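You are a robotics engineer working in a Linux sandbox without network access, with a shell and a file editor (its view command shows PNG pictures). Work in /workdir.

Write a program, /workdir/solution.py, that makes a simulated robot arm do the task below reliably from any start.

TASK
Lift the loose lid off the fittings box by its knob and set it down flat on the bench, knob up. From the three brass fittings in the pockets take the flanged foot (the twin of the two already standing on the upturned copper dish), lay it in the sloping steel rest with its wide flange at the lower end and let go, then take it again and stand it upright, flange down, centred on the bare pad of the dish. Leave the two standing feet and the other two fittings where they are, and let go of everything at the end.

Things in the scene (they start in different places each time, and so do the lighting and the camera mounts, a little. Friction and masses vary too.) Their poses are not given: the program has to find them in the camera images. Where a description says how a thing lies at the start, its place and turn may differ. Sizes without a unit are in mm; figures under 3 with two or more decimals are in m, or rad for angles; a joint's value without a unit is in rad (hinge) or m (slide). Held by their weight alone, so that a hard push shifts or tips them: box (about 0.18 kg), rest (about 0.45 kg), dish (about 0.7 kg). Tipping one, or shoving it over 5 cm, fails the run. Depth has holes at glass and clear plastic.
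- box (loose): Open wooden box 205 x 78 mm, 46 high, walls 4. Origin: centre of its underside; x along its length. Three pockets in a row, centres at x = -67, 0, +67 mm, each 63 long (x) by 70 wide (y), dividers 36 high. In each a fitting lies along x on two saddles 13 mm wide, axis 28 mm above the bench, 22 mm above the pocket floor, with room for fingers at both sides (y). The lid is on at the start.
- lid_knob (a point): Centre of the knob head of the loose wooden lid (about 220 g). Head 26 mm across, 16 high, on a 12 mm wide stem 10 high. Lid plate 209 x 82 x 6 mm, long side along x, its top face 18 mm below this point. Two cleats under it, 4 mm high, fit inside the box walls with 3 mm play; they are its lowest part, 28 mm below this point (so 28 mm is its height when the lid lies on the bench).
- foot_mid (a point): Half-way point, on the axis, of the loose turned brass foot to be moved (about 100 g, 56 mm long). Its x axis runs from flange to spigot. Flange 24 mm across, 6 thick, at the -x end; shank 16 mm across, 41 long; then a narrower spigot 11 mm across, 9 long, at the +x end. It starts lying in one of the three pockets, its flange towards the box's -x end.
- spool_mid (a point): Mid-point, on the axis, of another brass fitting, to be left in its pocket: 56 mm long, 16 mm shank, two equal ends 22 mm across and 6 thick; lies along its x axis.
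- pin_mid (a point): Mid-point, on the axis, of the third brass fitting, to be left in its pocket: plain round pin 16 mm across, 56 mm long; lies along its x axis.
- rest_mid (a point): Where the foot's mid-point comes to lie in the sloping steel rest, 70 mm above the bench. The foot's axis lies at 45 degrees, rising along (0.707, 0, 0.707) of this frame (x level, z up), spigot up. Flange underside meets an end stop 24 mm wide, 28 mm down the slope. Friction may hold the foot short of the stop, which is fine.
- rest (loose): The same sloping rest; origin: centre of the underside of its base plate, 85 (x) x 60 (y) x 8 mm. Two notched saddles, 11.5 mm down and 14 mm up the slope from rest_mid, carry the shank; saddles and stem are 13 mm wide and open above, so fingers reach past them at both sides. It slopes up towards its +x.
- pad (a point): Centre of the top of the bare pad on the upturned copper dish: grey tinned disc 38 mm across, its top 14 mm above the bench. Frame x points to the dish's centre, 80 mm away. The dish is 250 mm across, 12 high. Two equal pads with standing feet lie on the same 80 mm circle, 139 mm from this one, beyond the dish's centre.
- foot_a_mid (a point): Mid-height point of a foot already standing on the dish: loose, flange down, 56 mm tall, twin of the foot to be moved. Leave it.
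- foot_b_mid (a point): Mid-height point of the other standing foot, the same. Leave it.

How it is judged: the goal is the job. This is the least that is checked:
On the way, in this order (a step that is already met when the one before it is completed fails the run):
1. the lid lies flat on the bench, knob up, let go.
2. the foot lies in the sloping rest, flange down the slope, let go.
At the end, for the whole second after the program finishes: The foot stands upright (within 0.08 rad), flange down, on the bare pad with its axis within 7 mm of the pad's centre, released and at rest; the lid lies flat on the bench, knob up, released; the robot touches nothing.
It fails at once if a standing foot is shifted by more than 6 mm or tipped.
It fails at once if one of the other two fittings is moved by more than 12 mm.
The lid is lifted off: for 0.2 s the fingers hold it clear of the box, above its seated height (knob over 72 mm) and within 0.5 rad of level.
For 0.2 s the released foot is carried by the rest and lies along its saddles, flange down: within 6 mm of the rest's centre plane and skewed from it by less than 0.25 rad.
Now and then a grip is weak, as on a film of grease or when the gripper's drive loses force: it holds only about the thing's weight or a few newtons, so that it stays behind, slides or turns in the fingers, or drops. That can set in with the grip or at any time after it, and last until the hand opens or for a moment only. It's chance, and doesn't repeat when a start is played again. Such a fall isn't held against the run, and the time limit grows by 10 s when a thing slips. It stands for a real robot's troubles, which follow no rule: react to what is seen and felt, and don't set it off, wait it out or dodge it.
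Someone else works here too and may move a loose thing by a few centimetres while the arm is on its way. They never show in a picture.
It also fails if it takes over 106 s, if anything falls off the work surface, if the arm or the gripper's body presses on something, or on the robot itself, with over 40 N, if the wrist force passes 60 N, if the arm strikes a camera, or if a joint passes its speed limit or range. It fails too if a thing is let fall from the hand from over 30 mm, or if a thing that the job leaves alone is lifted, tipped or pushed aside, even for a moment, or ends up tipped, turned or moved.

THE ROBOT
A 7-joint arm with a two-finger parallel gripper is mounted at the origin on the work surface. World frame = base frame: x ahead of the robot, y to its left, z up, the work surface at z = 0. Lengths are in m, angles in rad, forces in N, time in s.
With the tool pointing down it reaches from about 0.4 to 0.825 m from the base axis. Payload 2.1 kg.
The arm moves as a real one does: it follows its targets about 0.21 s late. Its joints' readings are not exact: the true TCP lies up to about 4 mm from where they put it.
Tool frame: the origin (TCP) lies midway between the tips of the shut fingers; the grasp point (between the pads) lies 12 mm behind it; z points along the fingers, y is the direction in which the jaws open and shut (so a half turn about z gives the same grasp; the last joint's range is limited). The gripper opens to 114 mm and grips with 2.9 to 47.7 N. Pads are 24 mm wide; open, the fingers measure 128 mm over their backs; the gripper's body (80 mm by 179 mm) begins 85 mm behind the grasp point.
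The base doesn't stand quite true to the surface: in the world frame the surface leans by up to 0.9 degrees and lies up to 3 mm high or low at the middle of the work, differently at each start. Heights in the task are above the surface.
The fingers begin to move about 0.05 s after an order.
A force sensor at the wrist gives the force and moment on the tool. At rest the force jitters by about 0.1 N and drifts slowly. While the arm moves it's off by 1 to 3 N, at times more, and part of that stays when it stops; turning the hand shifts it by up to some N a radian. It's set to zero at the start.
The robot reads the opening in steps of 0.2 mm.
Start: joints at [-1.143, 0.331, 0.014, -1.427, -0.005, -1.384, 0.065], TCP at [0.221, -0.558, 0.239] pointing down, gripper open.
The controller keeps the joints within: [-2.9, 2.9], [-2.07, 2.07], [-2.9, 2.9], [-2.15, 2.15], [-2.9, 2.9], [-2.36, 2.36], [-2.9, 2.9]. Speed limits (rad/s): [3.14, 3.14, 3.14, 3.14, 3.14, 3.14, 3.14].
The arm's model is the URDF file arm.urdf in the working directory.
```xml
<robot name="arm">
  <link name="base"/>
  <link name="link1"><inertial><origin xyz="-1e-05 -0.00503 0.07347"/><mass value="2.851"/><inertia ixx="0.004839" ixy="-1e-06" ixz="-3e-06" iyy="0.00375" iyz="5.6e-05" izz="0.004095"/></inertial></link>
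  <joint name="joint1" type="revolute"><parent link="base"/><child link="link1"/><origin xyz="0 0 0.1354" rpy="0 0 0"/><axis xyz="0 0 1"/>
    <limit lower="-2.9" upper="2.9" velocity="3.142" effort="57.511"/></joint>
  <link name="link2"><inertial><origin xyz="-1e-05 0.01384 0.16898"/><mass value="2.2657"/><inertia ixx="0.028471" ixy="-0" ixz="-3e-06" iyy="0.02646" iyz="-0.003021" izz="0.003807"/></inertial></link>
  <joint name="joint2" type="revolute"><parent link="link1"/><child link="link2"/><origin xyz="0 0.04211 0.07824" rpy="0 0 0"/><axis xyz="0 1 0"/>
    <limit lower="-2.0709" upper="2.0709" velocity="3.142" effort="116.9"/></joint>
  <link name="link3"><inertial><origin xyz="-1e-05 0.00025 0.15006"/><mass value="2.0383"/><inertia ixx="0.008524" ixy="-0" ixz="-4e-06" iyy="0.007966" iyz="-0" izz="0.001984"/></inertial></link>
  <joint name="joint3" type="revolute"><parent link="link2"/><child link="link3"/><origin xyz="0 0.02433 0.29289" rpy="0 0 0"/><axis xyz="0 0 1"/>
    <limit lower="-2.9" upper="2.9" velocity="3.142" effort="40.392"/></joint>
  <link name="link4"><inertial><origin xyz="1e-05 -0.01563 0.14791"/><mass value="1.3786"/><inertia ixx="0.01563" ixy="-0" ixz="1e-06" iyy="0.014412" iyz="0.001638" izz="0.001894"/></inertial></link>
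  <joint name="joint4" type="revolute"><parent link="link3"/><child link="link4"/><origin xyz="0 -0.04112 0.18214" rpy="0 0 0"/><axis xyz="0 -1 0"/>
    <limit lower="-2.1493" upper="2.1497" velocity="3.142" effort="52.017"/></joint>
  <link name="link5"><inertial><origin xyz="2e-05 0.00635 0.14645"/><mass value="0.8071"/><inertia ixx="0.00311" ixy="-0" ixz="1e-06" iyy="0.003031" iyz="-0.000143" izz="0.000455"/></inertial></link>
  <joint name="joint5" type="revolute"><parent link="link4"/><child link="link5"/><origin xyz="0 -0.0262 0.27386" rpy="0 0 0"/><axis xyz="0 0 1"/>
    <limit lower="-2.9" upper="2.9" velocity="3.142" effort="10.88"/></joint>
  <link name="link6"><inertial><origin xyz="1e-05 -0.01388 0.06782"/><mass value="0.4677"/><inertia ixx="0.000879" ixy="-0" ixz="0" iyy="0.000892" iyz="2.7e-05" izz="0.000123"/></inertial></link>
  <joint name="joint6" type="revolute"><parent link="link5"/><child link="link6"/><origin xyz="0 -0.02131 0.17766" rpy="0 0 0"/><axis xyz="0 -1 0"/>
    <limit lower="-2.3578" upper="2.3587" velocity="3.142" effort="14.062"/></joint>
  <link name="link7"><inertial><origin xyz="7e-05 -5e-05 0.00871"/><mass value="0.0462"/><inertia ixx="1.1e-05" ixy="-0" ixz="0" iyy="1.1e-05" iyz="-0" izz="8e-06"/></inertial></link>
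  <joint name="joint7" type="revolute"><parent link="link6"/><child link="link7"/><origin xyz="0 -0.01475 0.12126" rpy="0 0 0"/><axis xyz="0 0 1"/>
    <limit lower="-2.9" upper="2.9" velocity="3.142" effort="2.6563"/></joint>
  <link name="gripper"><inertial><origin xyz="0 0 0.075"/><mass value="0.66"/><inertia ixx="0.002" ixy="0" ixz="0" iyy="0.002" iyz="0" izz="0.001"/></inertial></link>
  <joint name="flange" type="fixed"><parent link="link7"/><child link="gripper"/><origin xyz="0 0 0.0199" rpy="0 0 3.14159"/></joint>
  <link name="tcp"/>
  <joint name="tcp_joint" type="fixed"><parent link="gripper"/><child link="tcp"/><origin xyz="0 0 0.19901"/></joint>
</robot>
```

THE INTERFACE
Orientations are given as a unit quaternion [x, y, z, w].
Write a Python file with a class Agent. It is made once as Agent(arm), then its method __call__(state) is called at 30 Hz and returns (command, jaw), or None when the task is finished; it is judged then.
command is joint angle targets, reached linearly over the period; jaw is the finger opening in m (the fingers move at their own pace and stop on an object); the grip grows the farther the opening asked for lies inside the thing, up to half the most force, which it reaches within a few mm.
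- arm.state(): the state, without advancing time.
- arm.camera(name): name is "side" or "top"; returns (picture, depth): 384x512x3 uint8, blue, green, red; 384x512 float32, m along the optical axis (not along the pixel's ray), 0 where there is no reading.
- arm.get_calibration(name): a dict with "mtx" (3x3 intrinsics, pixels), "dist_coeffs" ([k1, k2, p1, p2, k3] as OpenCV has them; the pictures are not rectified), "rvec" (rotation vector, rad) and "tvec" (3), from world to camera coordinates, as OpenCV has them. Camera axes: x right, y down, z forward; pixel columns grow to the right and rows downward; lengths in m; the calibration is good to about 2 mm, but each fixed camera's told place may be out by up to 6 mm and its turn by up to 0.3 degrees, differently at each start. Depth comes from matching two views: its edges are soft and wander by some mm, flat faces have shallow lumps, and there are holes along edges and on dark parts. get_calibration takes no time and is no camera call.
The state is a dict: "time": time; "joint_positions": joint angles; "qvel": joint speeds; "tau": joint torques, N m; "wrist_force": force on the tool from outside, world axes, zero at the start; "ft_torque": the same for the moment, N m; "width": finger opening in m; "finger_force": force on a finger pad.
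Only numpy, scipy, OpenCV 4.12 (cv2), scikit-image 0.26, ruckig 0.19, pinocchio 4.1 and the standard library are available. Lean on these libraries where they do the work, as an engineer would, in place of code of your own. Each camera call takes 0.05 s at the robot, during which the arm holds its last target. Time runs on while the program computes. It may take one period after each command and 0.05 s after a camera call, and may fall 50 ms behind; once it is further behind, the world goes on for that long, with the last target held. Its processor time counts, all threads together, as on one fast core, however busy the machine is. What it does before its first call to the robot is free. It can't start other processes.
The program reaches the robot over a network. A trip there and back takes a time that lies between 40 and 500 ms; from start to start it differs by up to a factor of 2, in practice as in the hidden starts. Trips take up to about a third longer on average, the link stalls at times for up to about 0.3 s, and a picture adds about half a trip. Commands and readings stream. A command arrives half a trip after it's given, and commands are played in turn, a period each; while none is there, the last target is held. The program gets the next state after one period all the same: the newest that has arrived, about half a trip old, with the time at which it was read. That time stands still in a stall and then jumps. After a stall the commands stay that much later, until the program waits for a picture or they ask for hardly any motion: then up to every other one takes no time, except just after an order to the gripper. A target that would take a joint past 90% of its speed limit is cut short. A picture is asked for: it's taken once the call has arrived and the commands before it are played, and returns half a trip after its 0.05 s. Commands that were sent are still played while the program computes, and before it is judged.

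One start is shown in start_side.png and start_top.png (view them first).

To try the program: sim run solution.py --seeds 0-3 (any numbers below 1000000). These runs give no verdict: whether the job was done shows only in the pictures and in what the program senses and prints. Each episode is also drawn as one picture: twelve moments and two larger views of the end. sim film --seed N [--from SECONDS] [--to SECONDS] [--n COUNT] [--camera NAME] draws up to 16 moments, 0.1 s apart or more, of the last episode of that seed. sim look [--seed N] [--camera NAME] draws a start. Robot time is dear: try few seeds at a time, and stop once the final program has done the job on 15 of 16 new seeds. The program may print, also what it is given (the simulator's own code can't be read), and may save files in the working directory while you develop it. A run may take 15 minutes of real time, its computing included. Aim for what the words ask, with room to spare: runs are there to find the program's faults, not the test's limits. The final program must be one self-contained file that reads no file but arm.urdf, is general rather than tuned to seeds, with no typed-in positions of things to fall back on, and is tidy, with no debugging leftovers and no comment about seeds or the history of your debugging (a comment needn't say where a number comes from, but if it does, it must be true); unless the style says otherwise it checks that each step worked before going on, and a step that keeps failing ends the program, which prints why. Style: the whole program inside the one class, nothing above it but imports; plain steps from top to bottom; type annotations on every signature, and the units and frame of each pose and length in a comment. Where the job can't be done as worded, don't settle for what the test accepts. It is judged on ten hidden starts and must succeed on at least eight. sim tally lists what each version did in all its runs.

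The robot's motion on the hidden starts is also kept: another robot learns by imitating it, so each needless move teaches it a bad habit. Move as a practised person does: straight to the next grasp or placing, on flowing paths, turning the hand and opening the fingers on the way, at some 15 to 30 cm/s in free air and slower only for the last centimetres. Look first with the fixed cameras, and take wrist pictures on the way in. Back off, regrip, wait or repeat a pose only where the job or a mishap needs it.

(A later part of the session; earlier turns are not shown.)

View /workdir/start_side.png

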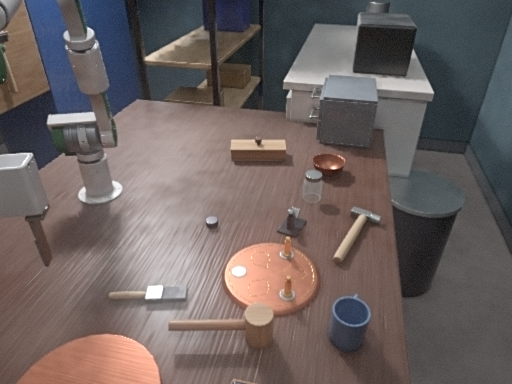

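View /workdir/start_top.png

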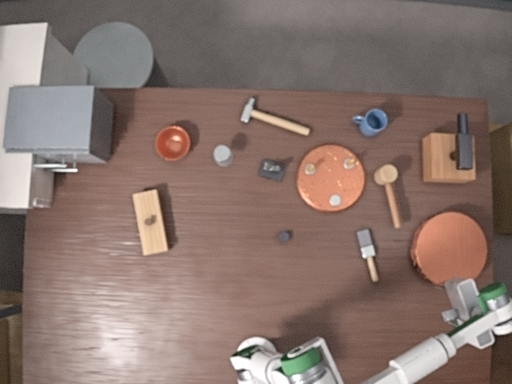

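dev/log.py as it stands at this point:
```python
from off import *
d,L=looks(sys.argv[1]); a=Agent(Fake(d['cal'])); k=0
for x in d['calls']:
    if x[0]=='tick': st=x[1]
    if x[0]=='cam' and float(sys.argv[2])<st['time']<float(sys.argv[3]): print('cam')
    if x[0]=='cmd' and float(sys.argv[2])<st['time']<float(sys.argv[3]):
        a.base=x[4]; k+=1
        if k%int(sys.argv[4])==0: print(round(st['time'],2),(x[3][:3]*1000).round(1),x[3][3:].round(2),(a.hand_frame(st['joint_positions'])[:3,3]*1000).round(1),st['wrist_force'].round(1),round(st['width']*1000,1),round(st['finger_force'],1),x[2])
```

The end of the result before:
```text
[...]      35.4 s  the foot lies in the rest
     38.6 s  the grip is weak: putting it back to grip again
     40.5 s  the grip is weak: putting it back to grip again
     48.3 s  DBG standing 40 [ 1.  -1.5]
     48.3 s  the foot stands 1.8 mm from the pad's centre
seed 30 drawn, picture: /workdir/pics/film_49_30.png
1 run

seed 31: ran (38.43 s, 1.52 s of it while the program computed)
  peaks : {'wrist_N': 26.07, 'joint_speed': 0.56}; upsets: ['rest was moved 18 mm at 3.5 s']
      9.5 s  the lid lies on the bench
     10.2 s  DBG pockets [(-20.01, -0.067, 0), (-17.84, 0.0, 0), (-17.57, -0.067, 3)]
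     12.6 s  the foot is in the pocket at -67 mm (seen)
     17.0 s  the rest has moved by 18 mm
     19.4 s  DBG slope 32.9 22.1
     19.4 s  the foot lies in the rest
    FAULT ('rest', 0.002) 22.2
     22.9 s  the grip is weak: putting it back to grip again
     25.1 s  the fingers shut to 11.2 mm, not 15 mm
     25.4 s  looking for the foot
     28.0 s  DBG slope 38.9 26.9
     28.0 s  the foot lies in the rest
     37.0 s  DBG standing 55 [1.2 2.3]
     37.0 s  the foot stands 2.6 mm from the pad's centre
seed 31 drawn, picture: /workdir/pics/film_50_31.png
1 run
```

```bash
cd /workdir && export OMP_NUM_THREADS=1; sim film --seed 29 --from 7.5 --to 22 --n 16 --camera side; sim film --seed 30 --from 7 --to 18 --n 16 --camera side; sim tally | tail -5; python dev/log.py f29 8 11 3;  python dev/log.py h31 22 26 3; python dev/log.py f29 29 49 9
```

```text
picture: /workdir/pics/part_1_29.png
picture: /workdir/pics/part_2_30.png
version 8, dev/recorded.py: 6 runs, on seeds 29-34; peak wrist force 8 N, highest fall 0 mm, largest shift of a thing to be left alone 12 mm
version 9, dev/faulty_f.py: 1 runs, on seeds 29; peak wrist force 18 N, highest fall 1 mm, largest shift of a thing to be left alone 11 mm
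version 10, dev/faulty_g.py: 1 runs, on seeds 30; peak wrist force 14 N, highest fall 1 mm, largest shift of a thing to be left alone 0 mm
version 11, dev/faulty_h.py: 1 runs, on seeds 31; peak wrist force 26 N, highest fall 0 mm, largest shift of a thing to be left alone 0 mm
The program as it stands hasn't run.
8.07 [591.7 400.8  65.8] [-1.66  0.  ] [591.5 400.7  58.1] [-0.2 -1.1  0.7] 25.4 23.8 0.0
8.19 [591.4 401.4  75.6] [-1.66  0.  ] [591.5 400.7  58.1] [-0.2 -1.3  0.9] 25.4 23.9 0.0
8.28 [590.9 402.4  83.3] [-1.66  0.  ] [592.  400.8  58.1] [ 0.4 -1.2 -0. ] 25.4 23.8 0.0
8.37 [590.8 402.7  85.2] [-1.66  0.  ] [591.4 400.5  58.1] [ 0.4 -1.2  0.1] 25.4 23.8 0.0
8.45 [590.8 402.7  85.2] [-1.66  0.  ] [590.7 399.7  59.5] [ 1.3 -1.3 -1. ] 25.4 23.8 0.0
8.59 [590.8 402.7  85.2] [-1.66  0.  ] [591.5 400.   71.7] [ 0.3 -0.4 -0.7] 25.4 23.8 0.0
8.68 [590.8 402.7  85.2] [-1.66  0.  ] [592.  400.7  78.6] [ 0.6 -1.   0.1] 25.4 23.8 0.0
8.79 [590.8 402.6  85.1] [-1.66  0.  ] [591.7 401.4  82.5] [ 0.8 -1.4  0. ] 25.4 23.8 0.0
8.88 [590.9 402.4  83.6] [-1.66  0.  ] [591.4 401.7  83.7] [ 0.7 -1.4  0.1] 25.4 23.8 0.0
8.88 [591.3 401.7  79.1] [-1.66  0.  ] [591.4 401.7  83.7] [ 0.7 -1.4  0.1] 25.4 23.8 0.0
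9.07 [591.6 401.   72.6] [-1.66  0.  ] [590.6 402.   84.7] [ 0.5 -1.6 -0.2] 3.7 0.0 0.0
9.19 [591.7 400.7  68.9] [-1.66  0.  ] [590.4 402.1  84.9] [ 0.7 -1.5 -0.1] 0.5 0.0 0.0
9.29 [591.7 400.6  68.5] [-1.66  0.  ] [590.4 402.2  84.9] [ 0.7 -1.2 -0.2] 0.5 0.0 0.0
9.39 [591.7 400.6  68.5] [-1.66  0.  ] [590.4 402.2  84.9] [ 0.4 -1.3 -0.1] 0.5 0.0 0.0
9.48 [591.7 400.6  68.5] [-1.66  0.  ] [592.2 403.6  84.8] [ 0.3 -1.4  0.2] 0.5 0.0 0.0
9.59 [591.7 400.6  68.5] [-1.66  0.  ] [592.8 404.2  81. ] [ 1.3 -1.3  0.1] 0.5 0.0 0.0
9.68 [591.7 400.6  68.5] [-1.66  0.  ] [592.5 404.   79.1] [-0.7 -1.3 11.5] 0.5 5.7 0.0
9.79 [591.7 400.6  68.5] [-1.66  0.  ] [592.5 404.   79. ] [-1.9 -2.3 15.1] 0.5 7.5 0.0
9.88 [591.7 400.6  68.5] [-1.66  0.  ] [592.5 404.   79. ] [-2.7 -2.7 16.8] 0.5 8.3 0.0
9.99 [591.7 400.6  68.5] [-1.66  0.  ] [592.5 404.   79. ] [-2.9 -2.9 17.4] 0.5 8.6 0.0
10.09 [591.7 400.6  68.5] [-1.66  0.  ] [592.5 404.   79. ] [-2.9 -3.  17.7] 0.5 8.8 0.045
10.19 [591.7 400.6  68.5] [-1.66  0.  ] [592.5 404.   79. ] [-3.  -3.1 17.7] 0.5 8.8 0.045
10.27 [591.7 400.6  68.5] [-1.66  0.  ] [592.9 404.   79. ] [-1.8 -2.5 16.8] 1.4 8.3 0.045
10.39 [591.7 400.6  68.5] [-1.66  0.  ] [599.7 403.4  79.3] [ 2.1 -1.2 13.9] 15.1 6.9 0.045
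10.47 [591.7 400.6  68.5] [-1.66  0.  ] [602.5 401.6  79.5] [ 4.1 -0.6 13.5] 26.1 6.8 0.045
10.58 [591.7 400.6  68.9] [-1.66  0.  ] [604.5 399.4  79.8] [ 5.4 -0.5 12.6] 40.3 6.6 0.045
10.68 [591.7 400.6  74.1] [-1.66  0.  ] [604.8 398.8  79.8] [ 5.5 -0.5 13.6] 44.3 6.8 0.045
10.79 [591.4 400.7  89.7] [-1.66  0.  ] [605.  398.8  79.8] [ 6.   0.1 13.6] 45.0 6.7 0.045
10.87 [586.4 401.5 110.2] [-1.65  0.  ] [604.7 398.7  79.8] [ 5.3 -0.2 13.6] 45.0 6.9 0.045
10.97 [570.9 403.9 123.8] [-1.63  0.  ] [604.4 398.6  79.9] [ 5.8  0.4 10.4] 45.0 5.1 0.045
22.09 [638.6   3.1  58.1] [-1.28  0.34] [638.2   3.5  57.7] [-0.8 -0.6  0.5] 15.4 23.8 0.0
22.19 [638.3   4.1  60. ] [-1.28  0.34] [638.2   3.5  57.7] [-0.9 -0.4  0.5] 15.4 23.8 0.0
22.26 [637.6   6.5  64.3] [-1.28  0.34] [638.2   3.5  57.7] [-0.7 -0.8  0.3] 15.4 23.8 0.0
22.39 [636.7   9.4  71.5] [-1.28  0.34] [638.2   3.5  57.7] [-0.8 -0.6  0.3] 15.6 11.5 0.0
22.48 [636.3  11.   75.6] [-1.28  0.34] [638.6   3.6  57.8] [-0.2 -0.8  0.4] 15.4 23.8 0.0
22.59 [636.2  11.2  76.1] [-1.28  0.34] [637.6   3.9  59.5] [-0.   0.  -0.1] 15.4 23.8 0.0
22.68 [636.2  11.2  76.1] [-1.28  0.34] [636.9   4.8  64. ] [ 0.1 -0.4 -0.6] 15.4 23.8 0.0
22.77 [636.2  11.2  76.1] [-1.28  0.34] [636.8   6.6  69.8] [ 0.8 -0.   0.4] 15.4 23.8 0.0
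22.89 [636.2  11.2  76. ] [-1.28  0.34] [636.6   9.7  73.8] [ 0.1 -1.  -0.2] 15.4 23.8 0.0
22.96 [636.3  11.   74.8] [-1.28  0.34] [636.4  11.7  74.7] [-0.2 -0.9 -0. ] 15.4 23.8 0.0
23.08 [636.6   9.7  71.1] [-1.28  0.34] [636.3  12.3  75.5] [-0.1 -0.6 -0.1] 15.4 23.8 0.0
23.18 [637.4   7.   65.4] [-1.28  0.34] [636.   12.1  75.8] [-0.4 -0.9  0.1] 11.2 22.3 0.0
23.27 [638.2   4.5  60.7] [-1.28  0.34] [636.   12.1  75.8] [-0.3 -0.6  0.5] 11.2 22.4 0.0
23.38 [638.6   3.2  58.4] [-1.28  0.34] [636.   12.   75.8] [-0.4 -1.   1. ] 11.2 22.4 0.0
23.49 [635.9  11.9  75.1] [-1.28  0.34] [636.1  11.8  74.9] [-3.3 -1.8 12.9] 11.2 24.0 0.0
23.57 [635.9  11.9  75.1] [-1.28  0.34] [636.3  11.5  74.5] [-6.   0.7 20.8] 11.4 25.4 0.0
23.69 [635.9  11.9  75.1] [-1.28  0.34] [636.5  11.5  74.2] [-8.3 -1.2 23.9] 11.4 25.6 0.0
23.78 [635.9  11.9  75.1] [-1.28  0.34] [638.6  11.3  74.6] [-2.7 -0.5  8.9] 11.4 23.5 0.0
23.88 [635.9  11.9  75.1] [-1.28  0.34] [638.3  11.5  75.1] [-1.3 -0.1  3.3] 11.2 22.8 0.0
23.99 [635.9  11.9  75.1] [-1.28  0.34] [638.1  11.5  75.2] [-0.5 -0.   3.3] 11.2 22.7 0.0
24.08 [635.9  11.9  75.1] [-1.28  0.34] [638.1  11.5  75.2] [-0.3 -0.1  3.9] 11.2 22.8 0.0
24.18 [635.9  11.9  75.1] [-1.28  0.34] [638.1  11.5  75.2] [-0.3 -0.2  4. ] 11.2 22.8 0.0
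24.28 [635.9  11.9  75.1] [-1.28  0.34] [638.   11.5  75.2] [ 1.1 -0.6  3.7] 11.2 22.7 0.0
24.38 [635.9  11.9  75.1] [-1.28  0.34] [637.8  11.5  75.2] [ 1.6 -0.5  3.5] 11.2 22.6 0.035378
24.48 [635.9  11.9  75.1] [-1.28  0.34] [637.8  11.5  75.2] [ 2.1 -0.6  3.4] 11.2 22.6 0.035378
24.59 [635.9  11.9  75.1] [-1.28  0.34] [635.4  11.7  74.6] [-0.4 -0.9  0.2] 19.6 0.0 0.035378
24.69 [635.9  11.9  75.1] [-1.28  0.34] [634.5  11.9  74.1] [-0.1 -0.7  0.2] 31.7 0.0 0.0
24.78 [635.9  11.9  75.1] [-1.28  0.34] [634.4  11.9  74. ] [-0.1 -0.6  0.2] 35.0 0.0 0.0
24.89 [635.9  11.9  75.1] [-1.28  0.34] [634.4  11.9  74.1] [ 0.2 -0.6 -0. ] 30.8 0.0 0.0
24.99 [635.9  11.9  75.1] [-1.28  0.34] [634.9  12.3  74.1] [ 1.6 -1.   0.4] 18.6 0.8 0.0
25.07 [635.9  11.9  75.1] [-1.28  0.34] [635.3  13.7  74.8] [ 0.8 -0.7  2.2] 10.7 21.8 0.037377999999999995
25.19 [635.9  11.9  75.1] [-1.28  0.34] [635.4  13.7  74.7] [ 1.2 -0.7  2.1] 10.7 21.8 0.037377999999999995
25.29 [635.9  11.9  75.1] [-1.28  0.34] [634.8  13.7  74.6] [-0.2 -0.1  0.5] 15.1 0.1 0.037377999999999995
25.38 [635.9  11.9  75.1] [-1.28  0.34] [634.5  11.6  74.2] [-0.4 -1.  -0.7] 26.3 0.0 0.037377999999999995
25.49 [635.9  11.9  76.3] [-1.28  0.34] [634.3  11.2  74.2] [-0.4 -0.3 -0.2] 36.1 0.0 0.04
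25.59 [635.9  11.9  84.6] [-1.28  0.34] [634.3  11.4  74.2] [-0.2 -0.4 -0.1] 37.3 0.0 0.04
25.69 [634.5  13.6 102.2] [-1.28  0.34] [634.3  12.   74.2] [-0.2 -0.2  0.1] 38.9 0.0 0.04
25.78 [627.7  21.9 119.3] [-1.28  0.33] [634.1  12.   74.2] [ 0.1 -0.4 -0.2] 39.8 0.0 0.04
25.88 [614.   38.6 127.7] [-1.28  0.31] [632.7  12.2  76.1] [ 0.2 -0.5 -0.7] 40.1 0.0 0.04
25.98 [596.7  59.6 131. ] [-1.28  0.29] [632.4  12.4  86.1] [ 0.5 -0.6 -1.6] 40.1 0.0 0.04
29.52 [291.1 427.  154.3] [-0.72  0.02] [254.1 430.5 160. ] [-0.6  0.1 -0. ] 36.6 0.0 0.036
29.83 [373.3 418.9 141.6] [-0.54  0.06] [273.6 430.1 158.7] [-2.6  0.8  0.7] 36.1 0.0 0.036
30.13 [455.9 410.7 128.8] [-0.36  0.11] [345.7 424.4 148.1] [-0.9  0.7  0.5] 36.1 0.0 0.036
30.43 [538.3 402.6 116. ] [-0.18  0.15] [429.9 418.1 135.7] [-3.9 -0.6  0.6] 36.1 0.0 0.036
30.72 [577.9 398.6  84.9] [-0.09  0.17] [505.9 409.6 124.4] [-2.4 -0.9 -0.5] 36.1 0.0 0.036
31.03 [578.1 398.6  44.9] [-0.09  0.17] [569.7 402.1 100.3] [-2.6  0.5 -0.3] 36.1 0.0 0.036
31.33 [578.1 398.6  24.2] [-0.09  0.17] [579.3 400.6  60.4] [-2.4  1.2  0.1] 36.1 0.0 0.036
31.6 [578.1 398.6  22.1] [-0.09  0.17] [578.6 399.1  33.9] [-2.4  1.  -0.3] 36.1 0.0 0.036
31.93 [578.1 398.6  22.1] [-0.09  0.17] [578.3 398.6  23.1] [-2.8  0.9  0.2] 36.1 0.0 0.0
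32.23 [578.1 398.6  22.1] [-0.09  0.17] [578.2 398.2  22.3] [-2.7  0.2  0.8] 15.4 23.9 0.0
32.53 [578.1 398.6  27.8] [-0.09  0.17] [578.2 398.2  22.3] [-2.5  0.5  1. ] 15.4 23.9 0.0
32.83 [578.1 398.6  75.7] [-0.09  0.17] [577.2 398.1  22.4] [-1.8  1.4  0.3] 15.4 23.8 0.0
33.12 [569.6 364.7 123.1] [-0.26  0.1 ] [577.1 397.4  53.7] [-2.4  0.5  0.4] 15.4 23.8 0.0
33.43 [549.3 283.9 120.7] [-0.65 -0.08] [574.7 381.6 114.2] [-4.1  0.8 -0.5] 15.4 23.8 0.0
33.7 [528.9 202.5 117.7] [-1.05 -0.26] [560.5 320.8 124. ] [-1.3  1.8 -2.2] 15.4 23.8 0.0
34.02 [508.5 121.1 114.7] [-1.44 -0.44] [536.8 233.3 121.3] [-0.  -0.9 -0.3] 15.4 23.8 0.0
34.3 [490.9  50.7 112.1] [-1.78 -0.6 ] [520.4 168.5 118.4] [ 0.6  1.1 -3.3] 15.4 23.8 0.0
34.61 [488.9  42.8 111.8] [-1.82 -0.62] [499.6  88.  114.8] [-0.5 -2.3 -1.1] 15.4 23.8 0.0
cam
cam
35.65 [489.2  41.7 106.9] [-1.82 -0.62] [489.3  42.  108.5] [ 0.4 -2.7 -1.1] 15.4 23.8 0.0
35.95 [487.   35.6  82.1] [-1.82 -0.62] [489.5  41.9 108. ] [-0.3 -2.7 -1.2] 15.4 23.8 0.0
36.25 [485.2  28.4  68.9] [-1.82 -0.62] [488.9  38.9  91.3] [ 0.6 -2.8 -1.4] 15.4 23.8 0.0
36.55 [484.7  26.7  65.9] [-1.82 -0.62] [485.9  30.6  73.1] [ 0.1 -3.1 -1.4] 15.4 23.8 0.0
36.83 [484.7  26.7  65.9] [-1.82 -0.62] [484.9  27.4  67. ] [-0.1 -2.5 -0.5] 15.4 23.8 0.048
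37.13 [484.7  26.7  65.9] [-1.82 -0.62] [485.   26.8  66.3] [ 0.5 -2.8  0.2] 36.6 0.0 0.048
cam
cam
37.45 [484.9  26.   65.6] [-1.82 -0.62] [485.1  26.   65.8] [ 0.5 -2.9  0.7] 48.0 0.0 0.048
38.4 [485.1  26.7  64.8] [-1.82 -0.51] [485.   26.   65.6] [ 0.4 -2.7  0.4] 48.0 0.0 0.048
38.69 [485.4  28.3  62.8] [-1.82 -0.27] [484.1  27.7  63.1] [ 0.7 -2.9  0.1] 48.0 0.0 0.048
39.0 [485.7  29.9  60.8] [-1.82 -0.03] [483.8  27.4  61.5] [ 0.6 -1.4  0.1] 48.0 0.0 0.048
39.28 [486.   31.5  58.8] [-1.82  0.21] [483.3  28.6  59.6] [ 0.  -0.8 -0.5] 48.0 0.0 0.048
39.59 [486.2  32.4  57.7] [-1.82  0.34] [483.1  30.3  58. ] [ 0.2 -1.8  0.6] 48.0 0.0 0.048
39.9 [486.2  32.4  57.7] [-1.82  0.34] [481.9  27.6  57. ] [ 0.8 -0.8  0.9] 48.0 0.0 0.048
40.18 [486.2  32.4  57.7] [-1.82  0.34] [485.6  28.3  58.3] [ 0.5 -1.   0.4] 48.0 0.0 0.048
40.49 [486.2  32.4  57.7] [-1.82  0.34] [486.1  33.9  57.9] [ 0.7 -1.   0.4] 45.0 0.0 0.0
40.79 [486.2  32.5  57.8] [-1.82  0.34] [484.3  33.7  57.6] [ 0.5 -0.8  0.2] 15.4 23.8 0.0
41.09 [487.4  37.1  66.5] [-1.82  0.34] [485.1  33.3  57.5] [-0.7 -0.4  2. ] 15.4 23.8 0.0
41.39 [487.2  34.1 113.5] [-1.83  0.33] [484.9  33.4  58. ] [ 0.6 -0.8 -1. ] 15.4 23.8 0.0
41.7 [474.1 -37.1 125. ] [-1.86  0.16] [488.4  38.2  90.3] [ 0.4 -0.7 -0.2] 15.4 23.8 0.0
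41.98 [ 458.8 -119.7  125. ] [-1.9  -0.04] [480.2   2.6 120.2] [-0.5 -1.1 -0.7] 15.4 23.8 0.0
42.3 [ 443.6 -202.3  125. ] [-1.94 -0.24] [464.4 -79.  124.6] [ 1.6 -1.7 -0.3] 15.4 23.8 0.0
42.59 [ 428.4 -284.3  121.8] [-1.98 -0.41] [ 451.4 -158.9  125.2] [-0.4 -2.1 -1.2] 15.4 23.8 0.0
42.9 [ 414.4 -361.2   94.6] [-1.99 -0.44] [ 437.1 -243.6  124. ] [ 0.4 -2.2 -1.2] 15.4 23.8 0.0
43.17 [ 408.4 -393.9   81.2] [-1.99 -0.44] [ 425.5 -315.3  109.8] [-0.3 -1.  -2.2] 15.4 23.8 0.0
43.49 [ 408.4 -393.9   81.1] [-1.99 -0.44] [ 411.8 -380.1   86.7] [-0.2 -4.2 -1.6] 15.4 23.8 0.0
cam
cam
44.48 [ 408.9 -395.    66.9] [-1.99 -0.44] [ 409.7 -396.4   82.8] [ 0.1 -2.9 -0.8] 15.4 23.8 0.0
44.76 [ 408.4 -393.9   39.7] [-1.99 -0.44] [ 411.6 -397.3   78.3] [ 0.4 -3.4 -0.6] 15.4 23.8 0.0
45.08 [ 408.4 -393.9   31.2] [-1.99 -0.44] [ 408.5 -394.7   48.7] [ 0.9 -3.  -1.3] 15.4 23.9 0.0
45.38 [ 408.3 -395.1   38.4] [-1.99 -0.44] [ 408.7 -395.8   38.4] [-1.  -0.6  9.8] 15.4 23.9 0.0
45.67 [ 408.3 -395.1   38.4] [-1.99 -0.44] [ 409.5 -397.3   38.5] [ 0.6 -3.5  9. ] 15.4 23.8 0.0
45.98 [ 408.3 -395.    37.6] [-1.99 -0.44] [ 409.4 -397.3   38.5] [ 0.8 -3.9  6.2] 15.4 23.9 0.0
46.27 [ 408.4 -394.1   31.5] [-1.99 -0.44] [ 409.4 -397.3   38.5] [ 0.7 -4.   5.8] 15.4 23.9 0.0
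46.58 [ 408.4 -393.9   30.1] [-1.99 -0.44] [ 409.5 -397.4   38.5] [-0.2 -2.6 10. ] 15.4 23.9 0.0
46.88 [ 408.4 -393.9   30.1] [-1.99 -0.44] [ 410.  -398.2   38.4] [-1.4  0.2 17.5] 15.4 23.9 0.0
47.18 [ 408.4 -393.9   30.1] [-1.99 -0.44] [ 410.1 -398.5   38.4] [-1.5  0.  17.4] 15.4 23.9 0.0
47.48 [ 408.4 -393.9   30.1] [-1.99 -0.44] [ 410.2 -398.5   38.4] [-1.4 -0.  17.6] 15.4 23.9 0.045
47.78 [ 408.4 -393.9   30.2] [-1.99 -0.44] [ 409.  -394.    30.1] [ 0.3 -3.3  0.1] 41.9 0.0 0.045
48.06 [ 412.5 -384.7   45.2] [-1.99 -0.44] [ 408.8 -393.6   29.8] [ 0.1 -2.8  0.1] 45.0 0.0 0.045
48.34 [ 433.1 -338.1   93.5] [-1.99 -0.44] [ 406.9 -389.8   32.5] [-0.2 -3.4 -0.1] 45.0 0.0 0.045
48.67 [ 438.5 -325.9  105.7] [-1.99 -0.44] [ 424.8 -355.2   75. ] [ 0.3 -2.6  0.7] 45.0 0.0 0.045
cam
cam
```

View /workdir/pics/part_1_29.png

View /workdir/pics/part_2_30.png

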